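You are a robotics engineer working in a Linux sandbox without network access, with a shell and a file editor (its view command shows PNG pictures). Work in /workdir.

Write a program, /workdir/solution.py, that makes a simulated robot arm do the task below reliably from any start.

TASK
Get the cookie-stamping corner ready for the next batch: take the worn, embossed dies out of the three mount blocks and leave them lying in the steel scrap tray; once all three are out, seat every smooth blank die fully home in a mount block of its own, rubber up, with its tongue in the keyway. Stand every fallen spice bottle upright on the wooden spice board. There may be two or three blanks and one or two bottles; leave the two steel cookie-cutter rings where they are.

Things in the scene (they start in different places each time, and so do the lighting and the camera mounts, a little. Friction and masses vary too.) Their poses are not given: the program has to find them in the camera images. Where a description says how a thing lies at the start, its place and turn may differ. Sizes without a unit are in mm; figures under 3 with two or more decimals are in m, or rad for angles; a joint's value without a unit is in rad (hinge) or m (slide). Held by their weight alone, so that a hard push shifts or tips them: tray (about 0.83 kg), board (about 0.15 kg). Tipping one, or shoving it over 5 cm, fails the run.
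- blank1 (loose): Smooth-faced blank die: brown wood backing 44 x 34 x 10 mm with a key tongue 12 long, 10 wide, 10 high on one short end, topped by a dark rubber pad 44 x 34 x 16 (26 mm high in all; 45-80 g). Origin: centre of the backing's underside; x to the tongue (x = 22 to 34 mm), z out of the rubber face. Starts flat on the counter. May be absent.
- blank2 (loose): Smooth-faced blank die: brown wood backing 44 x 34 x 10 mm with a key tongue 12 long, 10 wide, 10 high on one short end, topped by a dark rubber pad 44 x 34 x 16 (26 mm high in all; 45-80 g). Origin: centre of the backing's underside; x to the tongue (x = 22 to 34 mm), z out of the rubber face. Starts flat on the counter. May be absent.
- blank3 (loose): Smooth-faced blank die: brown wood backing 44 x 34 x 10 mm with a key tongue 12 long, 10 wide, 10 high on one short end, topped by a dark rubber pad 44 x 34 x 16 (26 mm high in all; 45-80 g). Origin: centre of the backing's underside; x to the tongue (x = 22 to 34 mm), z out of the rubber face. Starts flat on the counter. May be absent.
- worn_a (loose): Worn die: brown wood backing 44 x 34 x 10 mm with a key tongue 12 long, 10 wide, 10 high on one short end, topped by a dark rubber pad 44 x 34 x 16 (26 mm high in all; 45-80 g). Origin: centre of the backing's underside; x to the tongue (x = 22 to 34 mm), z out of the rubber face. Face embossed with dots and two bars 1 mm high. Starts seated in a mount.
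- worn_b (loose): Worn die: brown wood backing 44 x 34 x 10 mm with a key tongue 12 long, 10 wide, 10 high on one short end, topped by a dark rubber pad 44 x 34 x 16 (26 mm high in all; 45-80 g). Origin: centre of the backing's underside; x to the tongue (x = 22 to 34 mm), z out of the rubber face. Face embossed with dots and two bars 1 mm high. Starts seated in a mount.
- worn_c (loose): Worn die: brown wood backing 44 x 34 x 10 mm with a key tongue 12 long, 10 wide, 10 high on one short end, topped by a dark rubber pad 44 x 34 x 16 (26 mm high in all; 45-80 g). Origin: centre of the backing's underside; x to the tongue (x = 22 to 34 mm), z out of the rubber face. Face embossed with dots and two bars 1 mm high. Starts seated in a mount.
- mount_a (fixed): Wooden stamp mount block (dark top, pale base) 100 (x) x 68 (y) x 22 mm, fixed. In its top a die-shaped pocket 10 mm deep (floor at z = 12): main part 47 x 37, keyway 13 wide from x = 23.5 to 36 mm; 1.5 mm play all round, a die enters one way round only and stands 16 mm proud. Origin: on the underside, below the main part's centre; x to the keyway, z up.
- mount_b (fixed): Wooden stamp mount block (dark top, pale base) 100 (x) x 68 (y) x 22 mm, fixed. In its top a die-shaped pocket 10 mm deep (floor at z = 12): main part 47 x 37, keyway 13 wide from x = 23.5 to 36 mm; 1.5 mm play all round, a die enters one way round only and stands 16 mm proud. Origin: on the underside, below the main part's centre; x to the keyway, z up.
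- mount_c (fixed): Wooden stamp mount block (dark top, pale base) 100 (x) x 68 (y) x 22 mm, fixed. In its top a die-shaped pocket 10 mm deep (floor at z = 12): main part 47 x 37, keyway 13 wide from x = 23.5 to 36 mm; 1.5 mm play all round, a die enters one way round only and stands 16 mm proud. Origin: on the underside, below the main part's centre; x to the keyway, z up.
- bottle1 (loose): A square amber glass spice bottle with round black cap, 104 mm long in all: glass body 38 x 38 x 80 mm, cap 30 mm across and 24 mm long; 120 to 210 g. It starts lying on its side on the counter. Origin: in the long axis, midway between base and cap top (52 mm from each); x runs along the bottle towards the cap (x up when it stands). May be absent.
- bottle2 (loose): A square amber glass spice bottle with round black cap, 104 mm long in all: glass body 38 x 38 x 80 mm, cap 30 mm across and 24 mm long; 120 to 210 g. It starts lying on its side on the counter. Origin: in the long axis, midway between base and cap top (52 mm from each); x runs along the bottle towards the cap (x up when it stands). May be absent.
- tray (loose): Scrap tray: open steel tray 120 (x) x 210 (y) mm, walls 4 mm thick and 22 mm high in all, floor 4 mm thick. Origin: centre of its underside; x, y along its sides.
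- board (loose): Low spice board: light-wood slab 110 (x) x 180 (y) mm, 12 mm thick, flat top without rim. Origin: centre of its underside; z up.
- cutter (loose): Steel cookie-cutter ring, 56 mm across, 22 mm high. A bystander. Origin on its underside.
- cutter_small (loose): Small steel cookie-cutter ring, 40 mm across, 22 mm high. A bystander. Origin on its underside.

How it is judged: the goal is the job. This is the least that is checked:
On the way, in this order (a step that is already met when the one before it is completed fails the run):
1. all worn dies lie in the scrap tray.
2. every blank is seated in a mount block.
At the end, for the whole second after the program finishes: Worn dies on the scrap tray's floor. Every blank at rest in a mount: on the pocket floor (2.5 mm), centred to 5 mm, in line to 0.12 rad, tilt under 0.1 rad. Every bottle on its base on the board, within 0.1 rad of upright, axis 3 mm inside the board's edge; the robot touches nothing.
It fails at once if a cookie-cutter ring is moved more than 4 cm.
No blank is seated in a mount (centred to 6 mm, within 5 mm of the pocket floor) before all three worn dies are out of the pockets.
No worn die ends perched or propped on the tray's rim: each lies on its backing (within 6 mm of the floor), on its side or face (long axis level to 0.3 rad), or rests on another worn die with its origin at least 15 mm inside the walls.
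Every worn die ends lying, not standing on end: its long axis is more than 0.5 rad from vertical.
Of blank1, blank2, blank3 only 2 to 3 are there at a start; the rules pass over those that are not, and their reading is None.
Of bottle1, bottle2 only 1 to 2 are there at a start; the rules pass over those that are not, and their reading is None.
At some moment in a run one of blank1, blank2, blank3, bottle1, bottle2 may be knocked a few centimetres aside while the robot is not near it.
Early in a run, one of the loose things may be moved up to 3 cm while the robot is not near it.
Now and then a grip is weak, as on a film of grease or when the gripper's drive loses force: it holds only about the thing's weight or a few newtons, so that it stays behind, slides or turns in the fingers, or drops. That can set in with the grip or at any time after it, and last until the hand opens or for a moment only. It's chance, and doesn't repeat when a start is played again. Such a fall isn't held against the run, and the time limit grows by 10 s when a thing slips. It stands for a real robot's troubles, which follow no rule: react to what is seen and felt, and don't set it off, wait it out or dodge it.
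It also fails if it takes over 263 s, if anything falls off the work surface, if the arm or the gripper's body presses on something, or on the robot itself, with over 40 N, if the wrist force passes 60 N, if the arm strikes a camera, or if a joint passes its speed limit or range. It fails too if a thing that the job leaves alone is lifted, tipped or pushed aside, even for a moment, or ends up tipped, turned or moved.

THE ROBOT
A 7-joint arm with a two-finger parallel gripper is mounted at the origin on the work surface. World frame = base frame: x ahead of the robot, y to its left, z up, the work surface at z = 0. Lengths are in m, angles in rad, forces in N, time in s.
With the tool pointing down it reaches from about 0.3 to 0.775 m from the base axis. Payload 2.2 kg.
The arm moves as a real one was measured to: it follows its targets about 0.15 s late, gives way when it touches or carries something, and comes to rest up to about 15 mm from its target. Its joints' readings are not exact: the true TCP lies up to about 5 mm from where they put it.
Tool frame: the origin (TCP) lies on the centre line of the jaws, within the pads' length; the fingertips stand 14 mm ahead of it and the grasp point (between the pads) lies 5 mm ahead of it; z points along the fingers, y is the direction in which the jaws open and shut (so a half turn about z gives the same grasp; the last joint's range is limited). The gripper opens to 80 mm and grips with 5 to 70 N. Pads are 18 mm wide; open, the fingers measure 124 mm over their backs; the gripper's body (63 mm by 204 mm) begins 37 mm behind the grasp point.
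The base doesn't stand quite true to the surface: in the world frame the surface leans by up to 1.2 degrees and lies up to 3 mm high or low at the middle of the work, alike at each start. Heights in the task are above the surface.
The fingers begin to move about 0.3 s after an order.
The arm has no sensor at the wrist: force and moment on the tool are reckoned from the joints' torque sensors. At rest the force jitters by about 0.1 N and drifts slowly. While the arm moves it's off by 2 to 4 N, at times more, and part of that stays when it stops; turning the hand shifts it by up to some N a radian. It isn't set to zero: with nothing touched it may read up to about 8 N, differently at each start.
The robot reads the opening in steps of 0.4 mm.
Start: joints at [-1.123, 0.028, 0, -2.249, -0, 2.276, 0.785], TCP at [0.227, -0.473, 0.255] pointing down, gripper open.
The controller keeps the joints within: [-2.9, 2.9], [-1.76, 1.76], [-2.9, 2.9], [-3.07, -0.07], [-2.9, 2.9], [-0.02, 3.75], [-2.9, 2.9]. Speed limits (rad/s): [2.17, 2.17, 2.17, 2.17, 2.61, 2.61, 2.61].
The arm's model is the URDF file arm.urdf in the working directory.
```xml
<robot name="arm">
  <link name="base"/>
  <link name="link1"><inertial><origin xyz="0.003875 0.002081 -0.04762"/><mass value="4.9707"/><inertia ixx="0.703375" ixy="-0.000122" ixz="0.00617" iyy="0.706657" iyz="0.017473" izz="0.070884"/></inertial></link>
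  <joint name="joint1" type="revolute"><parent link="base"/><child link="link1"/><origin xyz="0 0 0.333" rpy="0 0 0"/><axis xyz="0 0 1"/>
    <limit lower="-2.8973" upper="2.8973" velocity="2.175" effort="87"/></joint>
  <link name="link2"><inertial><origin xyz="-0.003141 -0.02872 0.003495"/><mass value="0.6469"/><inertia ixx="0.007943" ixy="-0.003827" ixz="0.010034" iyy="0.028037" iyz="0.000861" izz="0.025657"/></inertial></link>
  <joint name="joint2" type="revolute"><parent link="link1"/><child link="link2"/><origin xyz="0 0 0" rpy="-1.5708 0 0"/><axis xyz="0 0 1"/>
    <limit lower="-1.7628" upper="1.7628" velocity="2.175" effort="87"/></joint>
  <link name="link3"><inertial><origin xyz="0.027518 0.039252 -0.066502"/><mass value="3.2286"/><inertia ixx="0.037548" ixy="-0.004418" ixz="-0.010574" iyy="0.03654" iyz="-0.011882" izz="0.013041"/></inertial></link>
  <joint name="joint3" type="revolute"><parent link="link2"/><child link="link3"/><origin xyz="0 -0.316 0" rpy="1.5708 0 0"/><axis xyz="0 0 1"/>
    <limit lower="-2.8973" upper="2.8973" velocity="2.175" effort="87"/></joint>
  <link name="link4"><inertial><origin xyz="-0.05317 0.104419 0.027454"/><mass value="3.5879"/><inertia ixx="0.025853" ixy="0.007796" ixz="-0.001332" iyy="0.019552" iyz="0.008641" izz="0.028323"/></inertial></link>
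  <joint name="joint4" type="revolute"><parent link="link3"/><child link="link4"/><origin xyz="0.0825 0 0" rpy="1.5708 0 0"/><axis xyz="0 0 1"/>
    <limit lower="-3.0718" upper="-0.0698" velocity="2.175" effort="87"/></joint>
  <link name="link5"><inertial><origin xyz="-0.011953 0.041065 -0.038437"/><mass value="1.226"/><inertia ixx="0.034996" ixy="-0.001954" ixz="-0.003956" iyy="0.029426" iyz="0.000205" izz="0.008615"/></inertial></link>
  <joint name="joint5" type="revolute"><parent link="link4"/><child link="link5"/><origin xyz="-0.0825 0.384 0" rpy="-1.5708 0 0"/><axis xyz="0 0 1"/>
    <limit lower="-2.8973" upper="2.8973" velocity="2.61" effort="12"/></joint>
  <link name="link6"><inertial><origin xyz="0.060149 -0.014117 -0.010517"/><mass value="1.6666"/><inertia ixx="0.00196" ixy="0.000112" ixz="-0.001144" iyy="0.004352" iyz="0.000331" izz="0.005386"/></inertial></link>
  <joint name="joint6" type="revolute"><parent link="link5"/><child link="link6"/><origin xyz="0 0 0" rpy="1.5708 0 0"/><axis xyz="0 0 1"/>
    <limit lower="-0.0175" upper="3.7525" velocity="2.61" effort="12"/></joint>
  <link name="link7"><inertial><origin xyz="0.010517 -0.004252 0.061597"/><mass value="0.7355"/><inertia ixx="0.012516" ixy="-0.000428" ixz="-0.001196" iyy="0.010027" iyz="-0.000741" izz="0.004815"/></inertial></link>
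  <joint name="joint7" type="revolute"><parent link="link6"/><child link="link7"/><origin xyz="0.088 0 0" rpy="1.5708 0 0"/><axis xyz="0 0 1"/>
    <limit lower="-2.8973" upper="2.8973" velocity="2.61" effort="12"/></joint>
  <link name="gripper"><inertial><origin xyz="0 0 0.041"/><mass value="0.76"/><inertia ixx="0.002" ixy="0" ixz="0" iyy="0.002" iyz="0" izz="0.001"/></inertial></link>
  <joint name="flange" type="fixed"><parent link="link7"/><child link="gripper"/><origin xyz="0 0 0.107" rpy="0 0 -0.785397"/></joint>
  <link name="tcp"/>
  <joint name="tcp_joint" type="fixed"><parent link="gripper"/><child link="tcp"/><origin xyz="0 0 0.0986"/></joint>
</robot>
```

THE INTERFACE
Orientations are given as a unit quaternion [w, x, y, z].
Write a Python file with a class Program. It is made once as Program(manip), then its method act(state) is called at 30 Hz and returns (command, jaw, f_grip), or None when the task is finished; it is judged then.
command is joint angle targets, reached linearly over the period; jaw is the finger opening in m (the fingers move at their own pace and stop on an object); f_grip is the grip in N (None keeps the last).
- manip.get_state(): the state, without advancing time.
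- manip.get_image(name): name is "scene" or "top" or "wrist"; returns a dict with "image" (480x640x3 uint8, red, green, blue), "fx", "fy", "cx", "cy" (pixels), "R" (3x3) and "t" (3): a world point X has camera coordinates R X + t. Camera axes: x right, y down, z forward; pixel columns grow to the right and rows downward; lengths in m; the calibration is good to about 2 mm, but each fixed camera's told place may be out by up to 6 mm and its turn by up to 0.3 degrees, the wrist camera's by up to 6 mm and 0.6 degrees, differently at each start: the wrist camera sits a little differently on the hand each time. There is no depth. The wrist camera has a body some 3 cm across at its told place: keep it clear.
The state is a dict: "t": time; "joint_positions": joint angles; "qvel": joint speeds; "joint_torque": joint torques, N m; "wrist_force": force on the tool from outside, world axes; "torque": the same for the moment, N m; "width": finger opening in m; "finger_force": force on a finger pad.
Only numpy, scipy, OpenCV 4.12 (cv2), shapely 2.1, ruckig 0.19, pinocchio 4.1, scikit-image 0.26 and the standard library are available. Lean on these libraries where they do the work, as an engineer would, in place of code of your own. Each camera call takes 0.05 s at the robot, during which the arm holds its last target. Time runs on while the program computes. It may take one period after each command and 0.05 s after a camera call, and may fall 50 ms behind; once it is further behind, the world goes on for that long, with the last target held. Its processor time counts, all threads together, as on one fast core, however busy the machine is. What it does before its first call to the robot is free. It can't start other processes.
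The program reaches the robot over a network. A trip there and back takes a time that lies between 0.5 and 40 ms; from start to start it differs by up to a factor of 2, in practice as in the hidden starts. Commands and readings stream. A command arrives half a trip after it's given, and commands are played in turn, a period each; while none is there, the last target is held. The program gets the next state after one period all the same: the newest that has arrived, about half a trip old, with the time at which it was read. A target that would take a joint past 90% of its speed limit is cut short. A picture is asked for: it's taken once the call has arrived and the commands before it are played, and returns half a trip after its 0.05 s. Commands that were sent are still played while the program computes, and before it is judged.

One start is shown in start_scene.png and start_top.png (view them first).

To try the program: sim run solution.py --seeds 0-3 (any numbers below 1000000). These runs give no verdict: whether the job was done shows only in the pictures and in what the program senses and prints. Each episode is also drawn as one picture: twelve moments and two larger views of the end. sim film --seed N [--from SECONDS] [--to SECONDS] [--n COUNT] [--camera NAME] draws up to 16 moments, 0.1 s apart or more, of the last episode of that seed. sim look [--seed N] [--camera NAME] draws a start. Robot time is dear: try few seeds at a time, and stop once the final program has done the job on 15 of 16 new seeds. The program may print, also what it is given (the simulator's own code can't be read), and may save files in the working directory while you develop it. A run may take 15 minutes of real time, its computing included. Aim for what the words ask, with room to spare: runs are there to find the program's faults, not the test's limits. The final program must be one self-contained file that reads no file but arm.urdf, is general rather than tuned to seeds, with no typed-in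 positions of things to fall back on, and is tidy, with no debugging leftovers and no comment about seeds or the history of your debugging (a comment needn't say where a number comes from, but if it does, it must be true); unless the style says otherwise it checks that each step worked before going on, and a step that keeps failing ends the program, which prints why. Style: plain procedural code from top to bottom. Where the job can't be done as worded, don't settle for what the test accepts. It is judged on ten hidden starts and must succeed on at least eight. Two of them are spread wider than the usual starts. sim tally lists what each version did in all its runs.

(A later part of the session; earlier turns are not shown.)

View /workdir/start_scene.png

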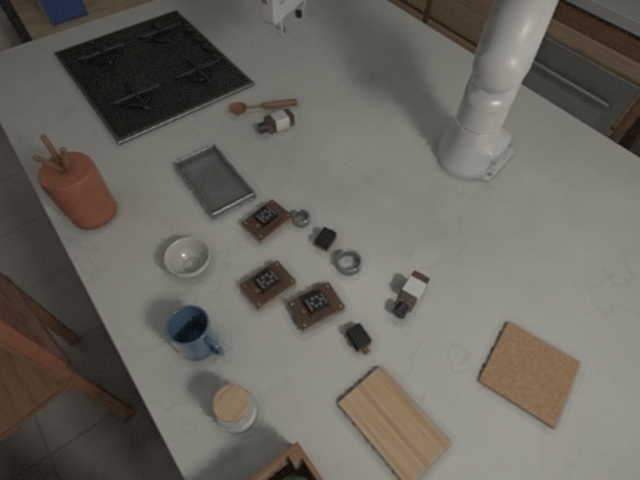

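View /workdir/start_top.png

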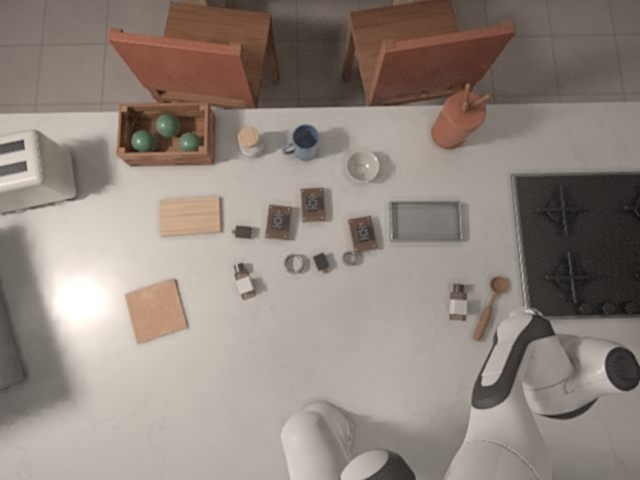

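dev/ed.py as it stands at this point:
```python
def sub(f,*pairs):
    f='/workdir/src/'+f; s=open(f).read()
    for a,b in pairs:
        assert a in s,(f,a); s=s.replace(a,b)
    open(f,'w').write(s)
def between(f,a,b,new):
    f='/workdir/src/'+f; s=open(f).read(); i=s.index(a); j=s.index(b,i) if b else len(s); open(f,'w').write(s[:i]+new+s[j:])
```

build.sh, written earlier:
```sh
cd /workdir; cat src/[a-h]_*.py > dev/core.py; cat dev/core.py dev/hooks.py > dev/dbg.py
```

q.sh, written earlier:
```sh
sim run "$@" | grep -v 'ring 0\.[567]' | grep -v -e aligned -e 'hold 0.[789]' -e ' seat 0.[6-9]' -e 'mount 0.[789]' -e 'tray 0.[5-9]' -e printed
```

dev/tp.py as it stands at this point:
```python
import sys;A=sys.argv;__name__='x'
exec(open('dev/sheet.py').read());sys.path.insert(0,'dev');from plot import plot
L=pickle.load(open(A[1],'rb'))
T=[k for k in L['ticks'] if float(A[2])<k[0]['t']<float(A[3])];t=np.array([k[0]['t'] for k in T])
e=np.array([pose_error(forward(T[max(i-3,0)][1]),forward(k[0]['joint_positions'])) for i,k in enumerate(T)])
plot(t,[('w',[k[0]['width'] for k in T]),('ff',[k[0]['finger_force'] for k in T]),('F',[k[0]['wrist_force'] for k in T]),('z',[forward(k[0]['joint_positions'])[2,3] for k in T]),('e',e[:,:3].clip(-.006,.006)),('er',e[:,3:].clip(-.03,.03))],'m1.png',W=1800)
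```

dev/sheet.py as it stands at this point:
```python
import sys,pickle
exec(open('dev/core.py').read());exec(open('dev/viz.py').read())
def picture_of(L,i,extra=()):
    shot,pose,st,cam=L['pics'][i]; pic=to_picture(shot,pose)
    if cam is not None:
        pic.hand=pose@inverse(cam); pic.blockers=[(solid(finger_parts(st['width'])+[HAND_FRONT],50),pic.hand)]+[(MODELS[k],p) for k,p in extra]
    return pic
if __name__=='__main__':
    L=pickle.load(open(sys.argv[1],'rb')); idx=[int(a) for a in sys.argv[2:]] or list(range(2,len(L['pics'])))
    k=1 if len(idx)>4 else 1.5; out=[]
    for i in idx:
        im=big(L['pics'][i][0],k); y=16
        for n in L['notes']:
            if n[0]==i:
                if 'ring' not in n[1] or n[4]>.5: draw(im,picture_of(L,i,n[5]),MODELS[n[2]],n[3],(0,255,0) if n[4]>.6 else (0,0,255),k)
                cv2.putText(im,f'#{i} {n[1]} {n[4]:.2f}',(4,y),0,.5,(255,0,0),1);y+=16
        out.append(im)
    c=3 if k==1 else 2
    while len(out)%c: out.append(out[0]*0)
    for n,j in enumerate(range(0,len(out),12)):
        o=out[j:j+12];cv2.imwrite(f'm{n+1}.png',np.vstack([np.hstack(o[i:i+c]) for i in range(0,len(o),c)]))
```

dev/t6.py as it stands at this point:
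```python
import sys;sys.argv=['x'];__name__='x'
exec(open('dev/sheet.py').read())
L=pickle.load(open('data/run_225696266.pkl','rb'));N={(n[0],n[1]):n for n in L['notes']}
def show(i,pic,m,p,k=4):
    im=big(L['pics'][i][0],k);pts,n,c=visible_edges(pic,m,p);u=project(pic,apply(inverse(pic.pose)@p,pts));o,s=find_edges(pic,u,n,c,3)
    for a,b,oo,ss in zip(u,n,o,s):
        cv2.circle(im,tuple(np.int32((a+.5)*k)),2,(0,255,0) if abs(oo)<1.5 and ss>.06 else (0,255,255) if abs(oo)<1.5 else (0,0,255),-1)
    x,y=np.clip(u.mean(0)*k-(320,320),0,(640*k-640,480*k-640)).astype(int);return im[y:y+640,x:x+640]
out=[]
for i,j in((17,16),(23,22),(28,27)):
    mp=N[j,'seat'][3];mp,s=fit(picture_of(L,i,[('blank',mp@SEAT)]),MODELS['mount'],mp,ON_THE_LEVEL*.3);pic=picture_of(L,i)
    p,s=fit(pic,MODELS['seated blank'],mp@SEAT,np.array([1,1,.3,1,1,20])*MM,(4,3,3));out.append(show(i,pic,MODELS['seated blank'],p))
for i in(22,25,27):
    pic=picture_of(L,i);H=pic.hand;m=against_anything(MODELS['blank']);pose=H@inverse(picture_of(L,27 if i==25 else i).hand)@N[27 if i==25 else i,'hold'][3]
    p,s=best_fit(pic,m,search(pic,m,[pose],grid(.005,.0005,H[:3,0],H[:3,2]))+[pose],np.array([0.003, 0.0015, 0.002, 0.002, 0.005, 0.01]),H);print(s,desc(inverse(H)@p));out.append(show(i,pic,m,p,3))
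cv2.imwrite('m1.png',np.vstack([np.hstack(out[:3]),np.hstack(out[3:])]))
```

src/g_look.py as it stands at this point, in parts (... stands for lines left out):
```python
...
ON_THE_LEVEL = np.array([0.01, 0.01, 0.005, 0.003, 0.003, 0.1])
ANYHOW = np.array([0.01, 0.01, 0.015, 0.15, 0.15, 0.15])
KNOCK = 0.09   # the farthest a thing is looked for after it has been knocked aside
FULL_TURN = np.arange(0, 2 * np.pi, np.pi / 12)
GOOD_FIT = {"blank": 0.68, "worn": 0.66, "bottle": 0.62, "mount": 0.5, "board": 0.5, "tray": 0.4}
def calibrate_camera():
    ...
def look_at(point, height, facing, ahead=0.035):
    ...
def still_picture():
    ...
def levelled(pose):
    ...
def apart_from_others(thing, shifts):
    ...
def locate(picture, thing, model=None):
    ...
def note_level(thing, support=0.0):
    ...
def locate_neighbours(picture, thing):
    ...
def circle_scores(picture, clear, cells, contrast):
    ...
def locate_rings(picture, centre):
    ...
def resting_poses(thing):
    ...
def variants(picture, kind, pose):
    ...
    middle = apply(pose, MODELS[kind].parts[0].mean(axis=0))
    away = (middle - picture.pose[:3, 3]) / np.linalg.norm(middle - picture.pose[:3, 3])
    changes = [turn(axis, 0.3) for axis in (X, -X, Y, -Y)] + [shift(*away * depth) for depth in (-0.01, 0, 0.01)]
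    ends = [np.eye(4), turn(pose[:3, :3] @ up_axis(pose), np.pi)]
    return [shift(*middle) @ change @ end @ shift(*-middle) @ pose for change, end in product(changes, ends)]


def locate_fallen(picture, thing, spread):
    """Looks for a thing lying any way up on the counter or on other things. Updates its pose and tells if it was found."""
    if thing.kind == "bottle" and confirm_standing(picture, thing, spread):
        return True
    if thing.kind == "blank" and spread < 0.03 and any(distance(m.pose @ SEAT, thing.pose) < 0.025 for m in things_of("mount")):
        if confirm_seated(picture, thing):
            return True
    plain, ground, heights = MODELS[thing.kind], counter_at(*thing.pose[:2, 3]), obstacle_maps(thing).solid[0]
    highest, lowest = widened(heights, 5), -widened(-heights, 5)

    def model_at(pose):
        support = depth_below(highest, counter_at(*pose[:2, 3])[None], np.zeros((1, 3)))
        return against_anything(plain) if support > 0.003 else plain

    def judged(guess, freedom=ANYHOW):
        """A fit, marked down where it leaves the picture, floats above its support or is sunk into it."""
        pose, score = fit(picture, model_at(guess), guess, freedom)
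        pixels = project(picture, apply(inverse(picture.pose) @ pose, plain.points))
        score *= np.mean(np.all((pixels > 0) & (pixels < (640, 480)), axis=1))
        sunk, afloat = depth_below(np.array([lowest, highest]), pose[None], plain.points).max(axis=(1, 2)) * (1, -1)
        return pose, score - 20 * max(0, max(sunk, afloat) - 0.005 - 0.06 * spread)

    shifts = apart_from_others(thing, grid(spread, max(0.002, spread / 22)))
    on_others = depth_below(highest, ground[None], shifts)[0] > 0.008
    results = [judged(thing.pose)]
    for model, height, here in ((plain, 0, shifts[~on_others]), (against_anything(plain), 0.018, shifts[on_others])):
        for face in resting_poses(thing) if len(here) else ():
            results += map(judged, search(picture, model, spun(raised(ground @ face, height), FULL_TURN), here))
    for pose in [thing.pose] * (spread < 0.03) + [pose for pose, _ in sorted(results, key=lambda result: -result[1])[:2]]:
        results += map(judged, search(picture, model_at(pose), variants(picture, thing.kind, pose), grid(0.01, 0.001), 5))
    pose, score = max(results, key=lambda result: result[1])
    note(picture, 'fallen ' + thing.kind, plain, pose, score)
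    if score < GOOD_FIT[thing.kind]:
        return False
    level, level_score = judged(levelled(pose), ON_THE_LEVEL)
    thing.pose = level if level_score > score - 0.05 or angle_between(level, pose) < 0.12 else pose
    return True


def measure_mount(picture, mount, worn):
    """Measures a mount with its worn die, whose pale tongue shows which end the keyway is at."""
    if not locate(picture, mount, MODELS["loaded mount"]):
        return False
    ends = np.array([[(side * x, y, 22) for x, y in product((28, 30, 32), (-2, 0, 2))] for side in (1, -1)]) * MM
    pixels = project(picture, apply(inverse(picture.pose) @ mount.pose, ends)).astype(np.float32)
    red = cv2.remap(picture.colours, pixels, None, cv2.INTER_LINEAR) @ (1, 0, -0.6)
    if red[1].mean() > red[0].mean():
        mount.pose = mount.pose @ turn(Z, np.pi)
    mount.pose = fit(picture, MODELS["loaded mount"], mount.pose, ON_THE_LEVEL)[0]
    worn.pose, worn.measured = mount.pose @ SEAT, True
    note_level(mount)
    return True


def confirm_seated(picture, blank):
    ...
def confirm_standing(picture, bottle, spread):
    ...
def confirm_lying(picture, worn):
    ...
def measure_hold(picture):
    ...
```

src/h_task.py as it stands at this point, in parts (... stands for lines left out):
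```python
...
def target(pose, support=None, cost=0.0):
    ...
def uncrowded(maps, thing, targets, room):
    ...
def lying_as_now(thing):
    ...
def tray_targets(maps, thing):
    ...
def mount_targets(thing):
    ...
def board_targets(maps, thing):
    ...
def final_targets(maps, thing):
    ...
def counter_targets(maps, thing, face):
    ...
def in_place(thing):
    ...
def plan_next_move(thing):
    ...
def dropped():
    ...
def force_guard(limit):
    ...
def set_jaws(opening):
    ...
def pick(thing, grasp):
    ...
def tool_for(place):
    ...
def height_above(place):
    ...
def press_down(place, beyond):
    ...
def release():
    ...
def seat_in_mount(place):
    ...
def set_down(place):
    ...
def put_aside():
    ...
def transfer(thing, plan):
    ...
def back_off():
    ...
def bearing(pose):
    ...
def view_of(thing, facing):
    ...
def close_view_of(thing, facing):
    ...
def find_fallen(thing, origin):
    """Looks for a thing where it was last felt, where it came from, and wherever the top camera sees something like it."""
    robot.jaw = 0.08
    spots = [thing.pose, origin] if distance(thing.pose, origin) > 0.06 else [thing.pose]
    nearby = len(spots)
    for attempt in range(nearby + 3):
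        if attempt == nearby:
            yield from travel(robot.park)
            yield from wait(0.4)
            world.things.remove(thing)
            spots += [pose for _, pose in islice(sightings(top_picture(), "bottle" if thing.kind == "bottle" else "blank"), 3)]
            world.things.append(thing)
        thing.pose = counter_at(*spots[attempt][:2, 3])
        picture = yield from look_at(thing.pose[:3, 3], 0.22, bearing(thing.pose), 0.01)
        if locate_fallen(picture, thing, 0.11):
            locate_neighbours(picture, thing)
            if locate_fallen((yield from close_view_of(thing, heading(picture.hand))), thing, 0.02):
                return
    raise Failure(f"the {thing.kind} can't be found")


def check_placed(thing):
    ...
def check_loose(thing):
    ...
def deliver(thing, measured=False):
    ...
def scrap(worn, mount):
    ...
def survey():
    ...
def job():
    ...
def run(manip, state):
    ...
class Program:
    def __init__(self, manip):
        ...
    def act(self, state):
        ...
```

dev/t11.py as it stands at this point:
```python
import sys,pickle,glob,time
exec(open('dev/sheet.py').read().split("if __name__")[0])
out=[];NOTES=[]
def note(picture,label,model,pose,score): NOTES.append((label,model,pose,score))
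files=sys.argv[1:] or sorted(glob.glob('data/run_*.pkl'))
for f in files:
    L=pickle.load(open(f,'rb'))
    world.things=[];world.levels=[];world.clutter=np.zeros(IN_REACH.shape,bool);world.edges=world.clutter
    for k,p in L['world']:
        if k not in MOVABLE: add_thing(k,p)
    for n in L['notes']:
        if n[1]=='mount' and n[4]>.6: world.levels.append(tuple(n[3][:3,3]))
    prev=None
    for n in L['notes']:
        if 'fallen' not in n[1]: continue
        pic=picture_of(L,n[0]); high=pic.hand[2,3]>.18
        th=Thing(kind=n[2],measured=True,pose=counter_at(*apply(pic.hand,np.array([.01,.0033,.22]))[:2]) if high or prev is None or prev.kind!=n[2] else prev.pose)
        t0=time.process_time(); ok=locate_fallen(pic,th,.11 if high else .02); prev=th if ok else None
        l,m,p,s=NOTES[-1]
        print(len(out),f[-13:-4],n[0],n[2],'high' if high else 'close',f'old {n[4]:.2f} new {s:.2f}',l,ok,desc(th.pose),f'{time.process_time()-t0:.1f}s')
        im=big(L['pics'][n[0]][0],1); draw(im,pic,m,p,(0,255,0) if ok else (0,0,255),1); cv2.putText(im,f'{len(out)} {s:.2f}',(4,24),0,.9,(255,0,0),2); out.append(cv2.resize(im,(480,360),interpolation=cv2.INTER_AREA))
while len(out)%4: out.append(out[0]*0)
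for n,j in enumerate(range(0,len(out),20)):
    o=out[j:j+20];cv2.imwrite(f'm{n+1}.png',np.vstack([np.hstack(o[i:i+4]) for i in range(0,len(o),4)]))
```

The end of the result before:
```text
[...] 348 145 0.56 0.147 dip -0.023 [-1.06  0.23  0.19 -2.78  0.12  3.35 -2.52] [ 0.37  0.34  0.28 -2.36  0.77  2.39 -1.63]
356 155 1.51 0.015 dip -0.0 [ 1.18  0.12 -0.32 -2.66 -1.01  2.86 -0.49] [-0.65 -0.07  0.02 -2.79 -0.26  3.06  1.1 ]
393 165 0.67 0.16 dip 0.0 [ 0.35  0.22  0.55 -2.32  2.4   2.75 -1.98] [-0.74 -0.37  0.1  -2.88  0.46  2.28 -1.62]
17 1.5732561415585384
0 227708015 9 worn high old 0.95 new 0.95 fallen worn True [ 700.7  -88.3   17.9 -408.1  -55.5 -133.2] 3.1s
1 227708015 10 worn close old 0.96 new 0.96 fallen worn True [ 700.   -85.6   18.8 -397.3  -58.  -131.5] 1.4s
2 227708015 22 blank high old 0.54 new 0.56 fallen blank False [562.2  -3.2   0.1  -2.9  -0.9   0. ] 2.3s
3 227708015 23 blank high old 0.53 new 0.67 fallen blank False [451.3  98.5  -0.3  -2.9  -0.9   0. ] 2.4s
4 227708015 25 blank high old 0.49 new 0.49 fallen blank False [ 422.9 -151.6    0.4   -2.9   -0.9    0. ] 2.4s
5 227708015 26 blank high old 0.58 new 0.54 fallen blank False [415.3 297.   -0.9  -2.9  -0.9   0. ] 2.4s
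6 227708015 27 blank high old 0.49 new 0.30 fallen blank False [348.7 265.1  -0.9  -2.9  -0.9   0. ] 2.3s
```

```bash
cd /workdir; export OMP_NUM_THREADS=1; cat > dev/t14.py <<'EOF'
import sys,pickle,glob,time
exec(open('dev/sheet.py').read().split("if __name__")[0])
L=pickle.load(open('data/run_227708015.pkl','rb'))
pic=picture_of(L,22)
m=[p for k,p in L['world'] if k=='mount' and abs(p[1,3])<.05][0]
print(desc(m@SEAT))
for name,model in(('any',against_anything(MODELS['blank'])),('seat',MODELS['seated blank'])):
  for g in [m@SEAT]+[m@SEAT@shift(z=.005)@turn(a,.25) for a in(X,-X,Y,-Y)]:
    p,s=fit(pic,model,g,ANYHOW); print(name,round(s,2),desc(p),colour_match(pic,model,p))
im=cv2.resize(big(L['pics'][22][0],1)[60:280,200:420],None,fx=4,fy=4,interpolation=cv2.INTER_CUBIC); cv2.imwrite('m1.png',im)
EOF
python dev/t14.py
```

View /workdir/m1.png

```text
[572.2  -8.9  12.1  -3.    0.1 310.3]
any 0.89 [571.7 -10.3   9.1  26.9   9.  293.4] 1
any 0.9 [571.8 -10.3   7.9  21.7  -7.1 293.4] 1
any 0.35 [ 571.9  -11.4   20.7 -338.5  138.3  304.6] 0.0
any 0.79 [567.9 -11.6  14.7  21.7 249.  295.4] 1
any 0.88 [ 571.9  -10.2    3.9   10.3 -139.7  293.8] 1
seat 0.9 [572.7 -10.1   8.5  22.1 -42.3 283.5] 1
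seat 0.9 [572.8 -10.4   8.5   7.3 -42.4 288.3] 1
seat 0.61 [ 573.    -5.7   28.3 -235.5  107.2  331.9] 0.9443099273607749
seat 0.77 [571.6 -12.   16.9   1.  123.1 310.1] 1
seat 0.68 [ 575.5   -9.9   30.7  -18.3 -205.7  293.4] 1
```

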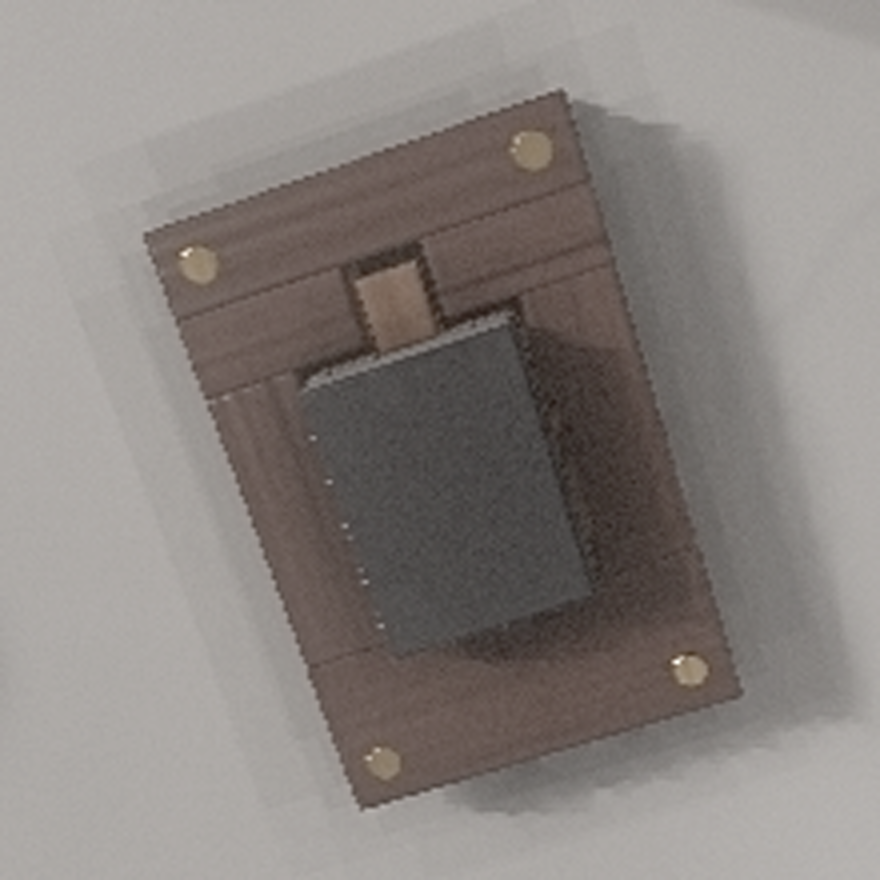

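```bash
cd /workdir/dev; export OMP_NUM_THREADS=1; python - <<'EOF'
from ed import *
between('g_look.py','def locate_fallen','def measure_mount','''def locate_fallen(picture, thing, spread, doubt=0.0):
    """Looks for a thing lying any way up on the counter or on other things. Updates its pose and tells if it was found."""
    if thing.kind == "bottle" and confirm_standing(picture, thing, spread):
        return True
    seats = [mount.pose @ SEAT for mount in things_of("mount")
             if thing.kind != "bottle" and distance(mount.pose @ SEAT, thing.pose) < spread + 0.01]
    if thing.kind == "blank" and seats and not doubt and confirm_seated(picture, thing):
        return True
    plain, ground, heights = MODELS[thing.kind], counter_at(*thing.pose[:2, 3]), obstacle_maps(thing).solid[0]
    highest, lowest = widened(heights, 5), -widened(-heights, 5)

    def model_at(pose):
        support = depth_below(highest, counter_at(*pose[:2, 3])[None], np.zeros((1, 3)))
        return against_anything(plain) if support > 0.003 else plain

    def judged(guess, freedom=ANYHOW):
        """A fit, marked down where it leaves the picture, floats above its support or is sunk into it."""
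        pose, score = fit(picture, model_at(guess), guess, freedom)
        pixels = project(picture, apply(inverse(picture.pose) @ pose, plain.points))
        score *= np.mean(np.all((pixels > 0) & (pixels < (640, 480)), axis=1))
        sunk, afloat = depth_below(np.array([lowest, highest]), pose[None], plain.points).max(axis=(1, 2)) * (1, -1)
        return pose, score - 35 * max(0, max(sunk, afloat) - 0.005 - 0.06 * spread)

    results = [judged(pose) for pose in [thing.pose] + seats]
    shifts = grid(spread, max(0.002, spread / 22))
    layers = np.digitize(depth_below(highest, ground[None], shifts)[0], (0.008, 0.025))
    for layer, height in enumerate((0, 0.018, 0.03)):
        here, model = shifts[layers == layer], against_anything(plain) if layer else plain
        for face in resting_poses(thing) if len(here) else ():
            results += map(judged, search(picture, model, spun(raised(ground @ face, height), FULL_TURN), here))
    likeliest = [pose for pose, _ in sorted(results, key=lambda result: -result[1])[:2]]
    for pose in likeliest if doubt else likeliest + [thing.pose]:
        results += map(judged, search(picture, model_at(pose), variants(picture, thing.kind, pose), grid(0.01, 0.001), 5))
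    pose, score = max(results, key=lambda result: result[1])
    note(picture, 'fallen ' + thing.kind, plain, pose, score)
    if score < GOOD_FIT[thing.kind] - doubt:
        return False
    level, level_score = judged(levelled(pose), ON_THE_LEVEL)
    thing.pose = level if level_score > score - 0.05 or angle_between(level, pose) < 0.12 else pose
    return True


''')
sub('h_task.py',("if locate_fallen(picture, thing, 0.11):","if locate_fallen(picture, thing, 0.11, doubt=0.12):"))
EOF
sed -i 's/ok=locate_fallen(pic,th,.11 if high else .02)/ok=locate_fallen(pic,th,.11 if high else .02,.12*high)/' t11.py
cd ..; sh dev/build.sh; python dev/t11.py $(ls data/run_*.pkl | tail -12)
```

```text
0 226520138 23 bottle close old 0.63 new 0.88 standing True [  632.   -174.8    65.4  -910.5 -1567.8  1155.5] 0.1s
1 226520138 26 bottle close old 0.81 new 0.38 fallen bottle False [  632.   -174.8    65.4  -910.5 -1567.8  1155.5] 0.7s
rival 0.87
2 226575005 16 blank close old 0.63 new 0.75 seated True [565.9   5.4  11.2  -8.   -5.9 -66.2] 0.1s
3 226575005 17 blank high old 0.85 new 1.00 fallen blank True [ 461.4  -78.    -1.3   -3.3   -1.7 -417.5] 2.5s
4 226575005 18 blank close old 0.81 new 0.32 fallen blank False [ 461.4  -78.    -1.3   -3.3   -1.7 -417.5] 0.7s
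rival 0.79
5 226575005 20 blank close old 0.74 new 0.74 seated True [565.9   5.4  11.2  -8.   -5.9 -66.2] 0.1s
6 226575005 33 bottle high old 0.42 new 0.90 standing True [  469.9  -404.2    67.9 -1651.1 -1566.8  1777.4] 0.4s
7 226575005 34 bottle high old 0.75 new 0.89 standing True [  470.2  -404.5    68.2 -1546.8 -1566.5  1703.5] 0.4s
8 226575005 35 bottle close old 0.44 new 0.92 standing True [  470.5  -404.1    68.2 -1612.  -1566.4  1822.1] 0.1s
9 226575005 37 bottle high old 0.32 new 0.30 fallen bottle False [ 359.2 -352.5    1.3   -3.7   -0.1    0. ] 1.5s
10 226575005 38 bottle high old 0.21 new 0.17 fallen bottle False [ 175.  -493.4    1.8   -3.7   -0.1    0. ] 1.4s
11 226575005 39 bottle high old 0.02 new 0.57 fallen bottle True [ 570.7   18.9   30.6  187.6  -29.2 1454.3] 1.5s
12 226722891 8 worn high old 0.53 new 0.45 fallen worn False [ 574.  -150.9    0.5   -0.7   -1.4    0. ] 3.0s
13 226722891 10 worn high old 0.48 new 0.56 fallen worn True [  367.3  -245.4     3.4     1.5     0.8 -2642.1] 3.0s
14 226722891 11 worn high old 0.57 new 0.61 fallen worn True [ 581.6  154.7   41.  3140.4    1.  1805.1] 3.1s
15 226722891 12 worn close old 0.24 new 0.49 fallen worn False [ 581.6  154.7   41.  3140.4    1.  1805.1] 1.9s
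16 226722891 13 worn high old 0.35 new 0.46 fallen worn False [ 152.1 -500.6    0.1   -0.7   -1.4    0. ] 2.5s
17 226768961 4 worn high old 0.58 new 0.86 fallen worn True [  671.7   280.     30.7 -3136.7    -0.5 -3027.7] 2.9s
18 226768961 5 worn close old 0.82 new 0.91 fallen worn True [  670.1   282.8    27.2 -3136.8    -0.6 -3040.8] 1.3s
19 226768961 15 blank high old 0.94 new 0.95 fallen blank True [ 647.1   32.4   18.6   -4.1   -2.9 -654.5] 2.4s
20 226768961 16 blank close old 0.93 new 0.93 fallen blank True [ 647.1   35.7   20.3   -3.9   -2.9 -654.7] 1.0s
21 226831400 5 worn high old 0.84 new 1.00 fallen worn True [  609.3   357.4    24.5 -3138.      0.2  2935.2] 2.9s
22 226831400 6 worn close old 0.78 new 1.00 fallen worn True [  608.8   358.5    27.1 -3136.8    -0.   2941.9] 1.3s
23 226831400 16 blank high old 0.90 new 0.94 fallen blank True [ 605.6 -187.9   23.5   -3.5    0.1 -126.8] 2.4s
rival 0.98
24 226831400 17 blank close old 0.96 new 0.98 fallen blank True [ 608.4 -186.9   15.7  -25.3 -238.8 -120.5] 1.2s
25 226831400 32 bottle high old 0.83 new 0.99 fallen bottle True [ 349.3 -195.    20.1   -2.7    3.4  753.5] 1.5s
26 226831400 33 bottle close old 0.79 new 0.92 fallen bottle True [ 350.5 -192.    19.5   -2.3    3.5  758.2] 0.7s
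27 226999090 9 worn high old 0.71 new 0.94 fallen worn True [ 700.1  -90.    18.4 -447.5  -31.1  -87.1] 3.1s
28 226999090 10 worn close old 0.43 new 0.97 fallen worn True [ 699.8  -87.2   19.5 -441.   -45.2  -83.1] 1.5s
29 226999090 12 worn high old 0.47 new 0.57 fallen worn True [  367.2  -245.6     3.3     1.8     0.9 -2646.6] 3.1s
30 226999090 13 worn high old 0.41 new 0.59 fallen worn True [ 455.4   94.9   -3.4   -1.     1.6 2056.5] 3.0s
31 226999090 14 worn high old 0.48 new 0.50 fallen worn False [ 152.2 -527.4    0.1   -0.9   -1.6    0. ] 2.5s
32 227024115 4 worn high old 0.93 new 1.00 fallen worn True [  680.8   268.9    25.2 -3140.3     0.5 -3071.9] 3.0s
33 227024115 5 worn close old 0.58 new 0.68 fallen worn True [  676.9   270.5    24.7 -3140.4    -1.1 -3071.3] 1.8s
34 227024115 8 worn high old 0.94 new 0.92 fallen worn True [  680.3   260.3    19.5 -3140.5     0.4 -3086.3] 2.9s
35 227024115 9 worn close old 0.57 new 0.76 fallen worn True [  681.2   264.3    24.2 -3118.6  -149.4 -3085.6] 1.8s
36 227024115 11 worn high old 0.94 new 0.99 fallen worn True [  680.8   260.6    21.1 -3140.6     0.4 -3087.4] 2.9s
37 227024115 12 worn close old 0.52 new 0.75 fallen worn True [  681.4   264.3    24.4 -3123.6  -159.6 -3087.9] 1.8s
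38 227024115 14 worn high old 0.48 new 0.68 fallen worn True [ 460.8  -24.4   -5.    -0.9   -0.8 -486.8] 2.9s
39 227024115 15 worn high old 0.46 new 0.47 fallen worn False [ 423.7 -505.5    1.3   -1.    -0.4    0. ] 3.0s
40 227024115 16 worn high old 0.64 new 0.88 fallen worn True [ 494.2  122.4    4.5    1.2    0.3 3054.1] 3.5s
41 227024115 17 worn close old 0.40 new 0.64 fallen worn False [ 494.2  122.4    4.5    1.2    0.3 3054.1] 1.5s
42 227099861 21 blank high old 0.98 new 0.98 fallen blank True [ 653.6  120.2   17.1   -4.    -1.  -544. ] 2.4s
43 227099861 22 blank close old 0.95 new 0.97 fallen blank True [ 652.6  122.1   18.6   -4.1   -1.  -549.1] 1.1s
44 227099861 34 bottle high old 0.99 new 0.99 fallen bottle True [ 438.7  299.1   17.     1.7    3.7 1728.7] 1.4s
45 227099861 35 bottle close old 0.95 new 0.96 fallen bottle True [ 437.   300.2   16.2    2.     3.9 1731.9] 0.7s
46 227538528 19 blank high old 0.93 new 0.93 fallen blank True [  359.1    31.9    26.2 -3139.2    -2.5 -2100. ] 2.1s
47 227538528 20 blank close old 1.00 new 1.00 fallen blank True [  358.     38.     24.8 -3139.3    -2.4 -2099.2] 1.0s
48 227699363 4 worn high old 0.95 new 0.95 fallen worn True [  671.8   281.1    24.  -3136.9    -0.4 -3055.9] 2.7s
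49 227699363 5 worn close old 0.83 new 0.82 fallen worn True [  669.8   282.7    27.4 -3136.7    -0.5 -3060.5] 1.3s
50 227708015 9 worn high old 0.95 new 0.95 fallen worn True [ 700.7  -88.3   17.9 -408.1  -55.5 -133.2] 3.1s
51 227708015 10 worn close old 0.96 new 0.96 fallen worn True [ 700.   -85.6   18.8 -397.3  -58.  -131.5] 1.5s
52 227708015 22 blank high old 0.54 new 0.90 fallen blank True [571.7 -10.6   7.3  -2.8  -0.1 295.2] 2.4s
53 227708015 23 blank high old 0.53 new 0.67 fallen blank True [  559.4   -12.2    24.1     0.     -3.  -1257.3] 2.5s
54 227708015 25 blank high old 0.49 new 0.49 fallen blank False [ 422.9 -151.6    0.4   -2.9   -0.9    0. ] 2.5s
55 227708015 26 blank high old 0.58 new 0.54 fallen blank False [415.3 297.   -0.9  -2.9  -0.9   0. ] 2.5s
56 227708015 27 blank high old 0.49 new 0.30 fallen blank False [348.7 265.1  -0.9  -2.9  -0.9   0. ] 2.4s
57 227778899 19 blank high old 0.98 new 0.91 fallen blank True [ 633.2 -138.5    0.5   -3.1    0.9   36.4] 2.4s
58 227778899 22 blank high old 1.00 new 1.00 fallen blank True [  504.8   106.6    -0.3     2.9    -2.  -2822.9] 2.4s
59 227778899 23 blank close old 0.92 new 0.92 fallen blank True [  503.9   109.1    -2.2     3.     -2.2 -2824.1] 1.0s
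60 227778899 30 bottle high old 1.00 new 1.00 fallen bottle True [ 362.8  192.1   17.7    0.7    3.7 1490.8] 1.4s
61 227778899 31 bottle close old 0.98 new 0.98 fallen bottle True [ 360.9  194.3   17.     0.8    3.5 1494.4] 0.7s
62 227778899 34 bottle high old 0.99 new 0.30 fallen bottle False [564.  189.5  -0.7  -3.4   1.1  -0. ] 1.5s
63 227778899 35 bottle close old 0.95 new 0.96 fallen bottle True [ 417.   198.    17.6    3.6    0.3 2914. ] 0.7s
```

```bash
cd /workdir/dev; export OMP_NUM_THREADS=1; python - <<'EOF'
from ed import *
sub('g_look.py',("- 0.005 - 0.06 * spread","- 0.009 - 0.04 * spread"))
s=open('hooks.py').read()
EOF
cd ..; sh dev/build.sh; sh dev/q.sh dev/drop.py --seeds 9,13,14 2>&1 | grep -v neighbour
```

```text
seed 9: ran (187.41 s, 26.65 s of it while the program computed)
  peaks (forces smoothed over 0.04 s; joint_speed as a share of its limit): {'wrist_N': 9.67, 'joint_speed': 0.73}
        #2 blank 0.22 [ 422.8 -155.5   -3.8]
    found ['mount', 'mount', 'mount', 'board', 'bottle', 'bottle', 'blank', 'blank', 'tray']
    t 7.6 worn cost 1.1 open 0.048 tilt 0 tray
        #4 tray 0.49 [ 546.  -235.5   -0. ]
    set 1.4 [-5.7  1.   3.2]
        #6 placed 0.93 [ 544.  -293.9    4.2]
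    t 20.3 worn cost 2.6 open 0.048 tilt 0 tray
    INJECT worn 24.7
    26 s: trouble with a worn: it slipped out of the fingers
        #8 worn 0.55 [700.1 -75.4  13.4]
        #9 fallen worn 0.93 [698.9 -87.5  15.9]
        #10 fallen worn 0.95 [698.7 -84.7  17.6]
    t 34.5 worn cost 7.5 open 0.058 tilt 1 tray
    set 1.4 [-7.5 -0.4  4.3]
        #13 placed 0.98 [ 537.8 -175.7    4.3]
    t 51.1 worn cost 4.1 open 0.048 tilt 0 tray
    set 0.8 [-3.7  1.9 -1.5]
        #17 placed 0.93 [ 538.6 -235.4    4.5]
        #18 blank 1.00 [ 365.3 -241.9    1.7]
    t 63.4 blank cost 0.6 open 0.048 tilt 0 mount
        #19 seat 0.46 [625.3 178.3  -1.3]
    pressed -0.7 [-6.1 -3.1 -0.5]
        #20 seated 0.96 [625.5 176.8  10.7]
    rival 0.79
        #21 blank 0.92 [453.4  98.6  -2.6]
        #21 ring 0.91 [547.4 129.6  -1.2]
    t 79.0 blank cost 0.8 open 0.048 tilt 0 mount
    INJECT blank 85.0
    86 s: trouble with a blank: it slipped out of the fingers
        #22 fallen blank 0.95 [571.4  -9.2  10.7]
        #23 seated 0.83 [571.3  -7.7  11.4]
    rival 0.68
        #24 board 0.98 [527.1 410.8  -2.6]
        #25 bottle 0.82 [ 355.2 -398.    22. ]
    t 97.4 bottle cost 2.0 open 0.052 tilt 30 board
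    INJECT bottle 103.7
    104 s: trouble with a bottle: it slipped out of the fingers
        #26 standing 0.39 [501.1 223.5  50.1]
        #26 fallen bottle 0.33 [541.5 135.   64. ]
        #27 standing 0.00 [ 245.1 -383.7   59.8]
        #27 fallen bottle 0.30 [ 322.6 -500.8   36.6]
        #29 standing 0.36 [426.8 308.   56.9]
        #29 fallen bottle 0.89 [379.  296.6  15.1]
        #30 standing 0.13 [366.8 307.5  55.3]
        #30 fallen bottle 0.84 [376.1 298.5  15.1]
    t 122.3 bottle cost 14.1 open 0.052 tilt 0 None
    set -1.2 [-3.9  1.9 -3.1]
        #32 bottle 0.96 [311.2 257.9  17.4]
    t 137.4 bottle cost 4.6 open 0.052 tilt 30 board
    set 0.6 [-8.6 -3.4 -2.4]
        #34 standing 0.86 [555.4 457.4  61.4]
        #35 bottle 0.69 [461.6 293.4  16.6]
    t 153.1 bottle cost 11.0 open 0.052 tilt 0 None
        #36 hold 0.47 [ 0.3 -0.5  1.2  0.2  0.1  8. ]
        #36 hold 0.59 [ -0.2  -0.5   0.3   0.3 -72.7   6.7]
        #36 hold 0.59 [ -0.2  -0.5   0.3   0.3 -72.7   6.7]
    set 2.4 [-7.2  0.2  2.1]
        #37 bottle 0.75 [313.3 261.9  19.4]
    t 168.3 bottle cost 6.6 open 0.052 tilt 30 board
    set -0.4 [-7.  -3.7  0.8]
        #39 standing 0.87 [522.2 363.3  62. ]
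    done after 186 s
    saved data/run_228253214.pkl cam [ 0.0012 -0.0022  0.0021]
seed 13: ran (146.87 s, 30.33 s of it while the program computed)
  peaks (forces smoothed over 0.04 s; joint_speed as a share of its limit): {'wrist_N': 6.67, 'joint_speed': 0.71}
        #2 bottle 0.92 [357.  308.8  16.8]
    found ['mount', 'mount', 'mount', 'board', 'bottle', 'blank', 'blank', 'blank', 'tray', 'bottle']
    t 9.6 worn cost 1.1 open 0.048 tilt 0 tray
    set -3.0 [-0.7  6.5  4.9]
        #6 placed 0.95 [590.3 461.4   1. ]
    t 22.6 worn cost 5.2 open 0.048 tilt 20 tray
        #8 hold 0.68 [-1.8 -0.   1.8 -0.5  0.8  3.5]
    set -1.1 [1.4 6.6 5.6]
        #10 placed 0.94 [5.843e+02 3.471e+02 4.000e-01]
    t 37.7 worn cost 10.5 open 0.058 tilt 1 tray
    INJECT worn 45.0
    46 s: trouble with a worn: it slipped out of the fingers
        #13 fallen worn 0.98 [586.7 342.7   1.2]
        #14 fallen worn 0.95 [584.8 346.3   0.8]
        #15 blank 0.95 [475.7  11.3  -1. ]
        #16 blank 0.84 [4.766e+02 1.150e+01 4.000e-01]
    t 58.4 blank cost 0.3 open 0.048 tilt 0 mount
    INJECT blank 63.1
    64 s: trouble with a blank: it slipped out of the fingers
        #17 fallen blank 0.97 [503.7  62.8  -1.1]
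        #17 ring 0.93 [ 5.467e+02 -3.200e+00 -1.000e-01]
        #18 fallen blank 0.85 [501.   66.4  -2.5]
    t 71.3 blank cost 0.8 open 0.048 tilt 0 mount
        #19 seat 0.51 [650.8 142.2  -1.2]
    pressed 0.4 [-1.1 10.   7.8]
        #20 seated 0.98 [650.7 141.1  11.1]
    rival 0.79
        #21 blank 0.79 [ 4.590e+02 -1.289e+02  1.000e-01]
        #21 small ring 0.98 [ 516.  -182.9    0.8]
    t 88.3 blank cost 4.6 open 0.048 tilt 0 mount
    pressed -1.2 [-2.1  7.1  4.9]
        #23 seated 0.85 [619.4 -40.9  11.7]
    rival 0.8
        #24 blank 0.81 [378.3 195.2  -1.4]
    t 104.8 blank cost 6.6 open 0.058 tilt 0 mount
    pressed -0.9 [-0.5  9.5  5.1]
        #26 seated 0.94 [ 658.9 -166.    12.3]
    rival 0.82
        #27 board 0.83 [ 515.6 -325.9    3.5]
        #28 bottle 0.39 [ 634.7 -133.    20.1]
        #29 standing 0.00 [ 557.  -176.6   52.8]
        #29 fallen bottle 0.69 [ 666.5 -157.6   87.8]
        #30 standing 0.42 [ 683.  -178.1   65. ]
        #30 fallen bottle 0.54 [ 655.5 -163.5   56.1]
        #32 standing 0.00 [ 549.  -176.5   52.8]
        #32 fallen bottle 0.56 [621.2 -49.2  57.8]
        #33 standing 0.42 [638.1 -60.9  62.6]
        #33 fallen bottle 0.53 [620.1 -38.3  48.6]
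        #34 standing 0.00 [619.  209.6  63.2]
        #34 fallen bottle 0.56 [666.1 137.6  58. ]
        #35 standing 0.44 [680.  131.8  57.1]
        #35 fallen bottle 0.45 [680.8 140.7  53.6]
        #36 standing 0.00 [  71.  -451.4   61.3]
        #36 fallen bottle 0.04 [  55.  -416.2   21.1]
    giving up after 144 s: the bottle can't be found
    saved data/run_228215129.pkl cam [ 0.0011 -0.0027  0.003 ]
seed 14: ran (159.27 s, 25.09 s of it while the program computed)
  peaks (forces smoothed over 0.04 s; joint_speed as a share of its limit): {'wrist_N': 6.41, 'joint_speed': 0.71}
    found ['mount', 'mount', 'mount', 'board', 'bottle', 'blank', 'blank', 'blank', 'tray']
    t 6.3 worn cost 1.1 open 0.048 tilt 0 tray
    set 0.5 [2.  1.9 4.7]
        #5 placed 0.96 [ 523.6 -197.1    3.8]
    t 18.7 worn cost 1.1 open 0.048 tilt 0 tray
        #7 tray 0.48 [ 5.247e+02 -2.495e+02  1.000e-01]
    set 1.2 [3.2 1.6 0.8]
        #9 placed 0.94 [ 514.  -307.1    4.9]
    t 31.2 worn cost 11.1 open 0.048 tilt 0 tray
    INJECT worn 37.0
        #11 hold 0.11 [ 0.2  0.6 -0.2 -0.  -0.1  0.4]
        #11 hold 0.18 [ -6.2  -0.9   4.    0.2 114.9  -1.8]
        #11 hold 0.28 [-2.9000e+00 -2.0000e-01  9.0000e+00  6.0000e-01  1.0746e+03 -9.0000e-01]
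    39 s: trouble with a worn: it slipped out of the fingers
        #12 fallen worn 0.88 [ 523.9 -195.9    3.9]
        #13 fallen worn 0.90 [ 524.5 -192.8    3.8]
        #14 blank 0.88 [ 366.6 -231.3    1. ]
    t 50.6 blank cost 0.5 open 0.048 tilt 0 mount
    pressed 0.2 [1.1 3.2 3.4]
        #16 seated 0.88 [ 694.  -154.6   13. ]
    rival 0.73
        #17 blank 0.98 [442.4 -69.1   0.8]
    t 67.9 blank cost 0.9 open 0.048 tilt 0 mount
    INJECT blank 72.7
    73 s: trouble with a blank: it slipped out of the fingers
        #18 fallen blank 0.87 [513.3 -39.   23.1]
        #18 small ring 0.95 [ 5.229e+02  5.760e+01 -1.000e-01]
        #19 fallen blank 0.95 [512.4 -36.5  21.1]
    t 81.1 blank cost 11.3 open 0.048 tilt 0 None
    set -1.8 [2.2 1.6 3.1]
        #21 blank 0.84 [385.1 117.6   0.5]
    t 92.3 blank cost 0.4 open 0.048 tilt 0 mount
    pressed -0.3 [2.  2.9 1. ]
        #23 seated 0.97 [691.   46.   11.4]
    rival 0.86
        #24 blank 0.69 [500.3 234.4  -1.3]
    t 110.1 blank cost 0.4 open 0.048 tilt 0 mount
    pressed -0.1 [0.2 1.5 1.9]
        #26 seated 0.97 [542.6 -41.8  11.7]
    rival 0.82
        #27 board 0.95 [615.1 298.9  -1.6]
        #28 bottle 0.59 [379.5 374.7  16.2]
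        #29 standing 0.39 [426.5 375.2  63.5]
        #29 fallen bottle 0.86 [379.8 372.1  12.3]
        #30 standing 0.30 [395.6 379.1  63.8]
        #30 fallen bottle 0.78 [379.  373.9  15. ]
    t 130.1 bottle cost 20.9 open 0.052 tilt 0 None
    INJECT bottle 135.6
        #31 hold 0.10 [-3.  -0.2 -5.6 -0.  -0.1  0.6]
        #31 hold 0.13 [ -6.8   0.4  -7.9  -0.1 -24.8   0.8]
        #31 hold 0.15 [  -2.6   -0.8  -13.    -0.3 -281.5   -2.9]
    the bottle doesn't sit well in the hand, putting it aside
    137 s: trouble with a bottle: it slipped out of the fingers
        #32 standing 0.44 [429.4 330.2  56.6]
        #32 fallen bottle 0.85 [378.  319.   13.1]
        #33 standing 0.23 [393.6 318.2  57.5]
        #33 fallen bottle 0.88 [377.2 321.7  15.6]
    t 142.5 bottle cost 7.2 open 0.052 tilt 30 board
    set -0.7 [4.1 3.4 1.2]
        #35 standing 0.86 [619.5 301.   60.4]
    done after 158 s
    saved data/run_228247597.pkl cam [ 0.0034 -0.0015  0.0018]
seed 9 drawn, picture: /workdir/pics/film_21_9.png
seed 13 drawn, picture: /workdir/pics/film_21_13.png
seed 14 drawn, picture: /workdir/pics/film_21_14.png
3 run
```

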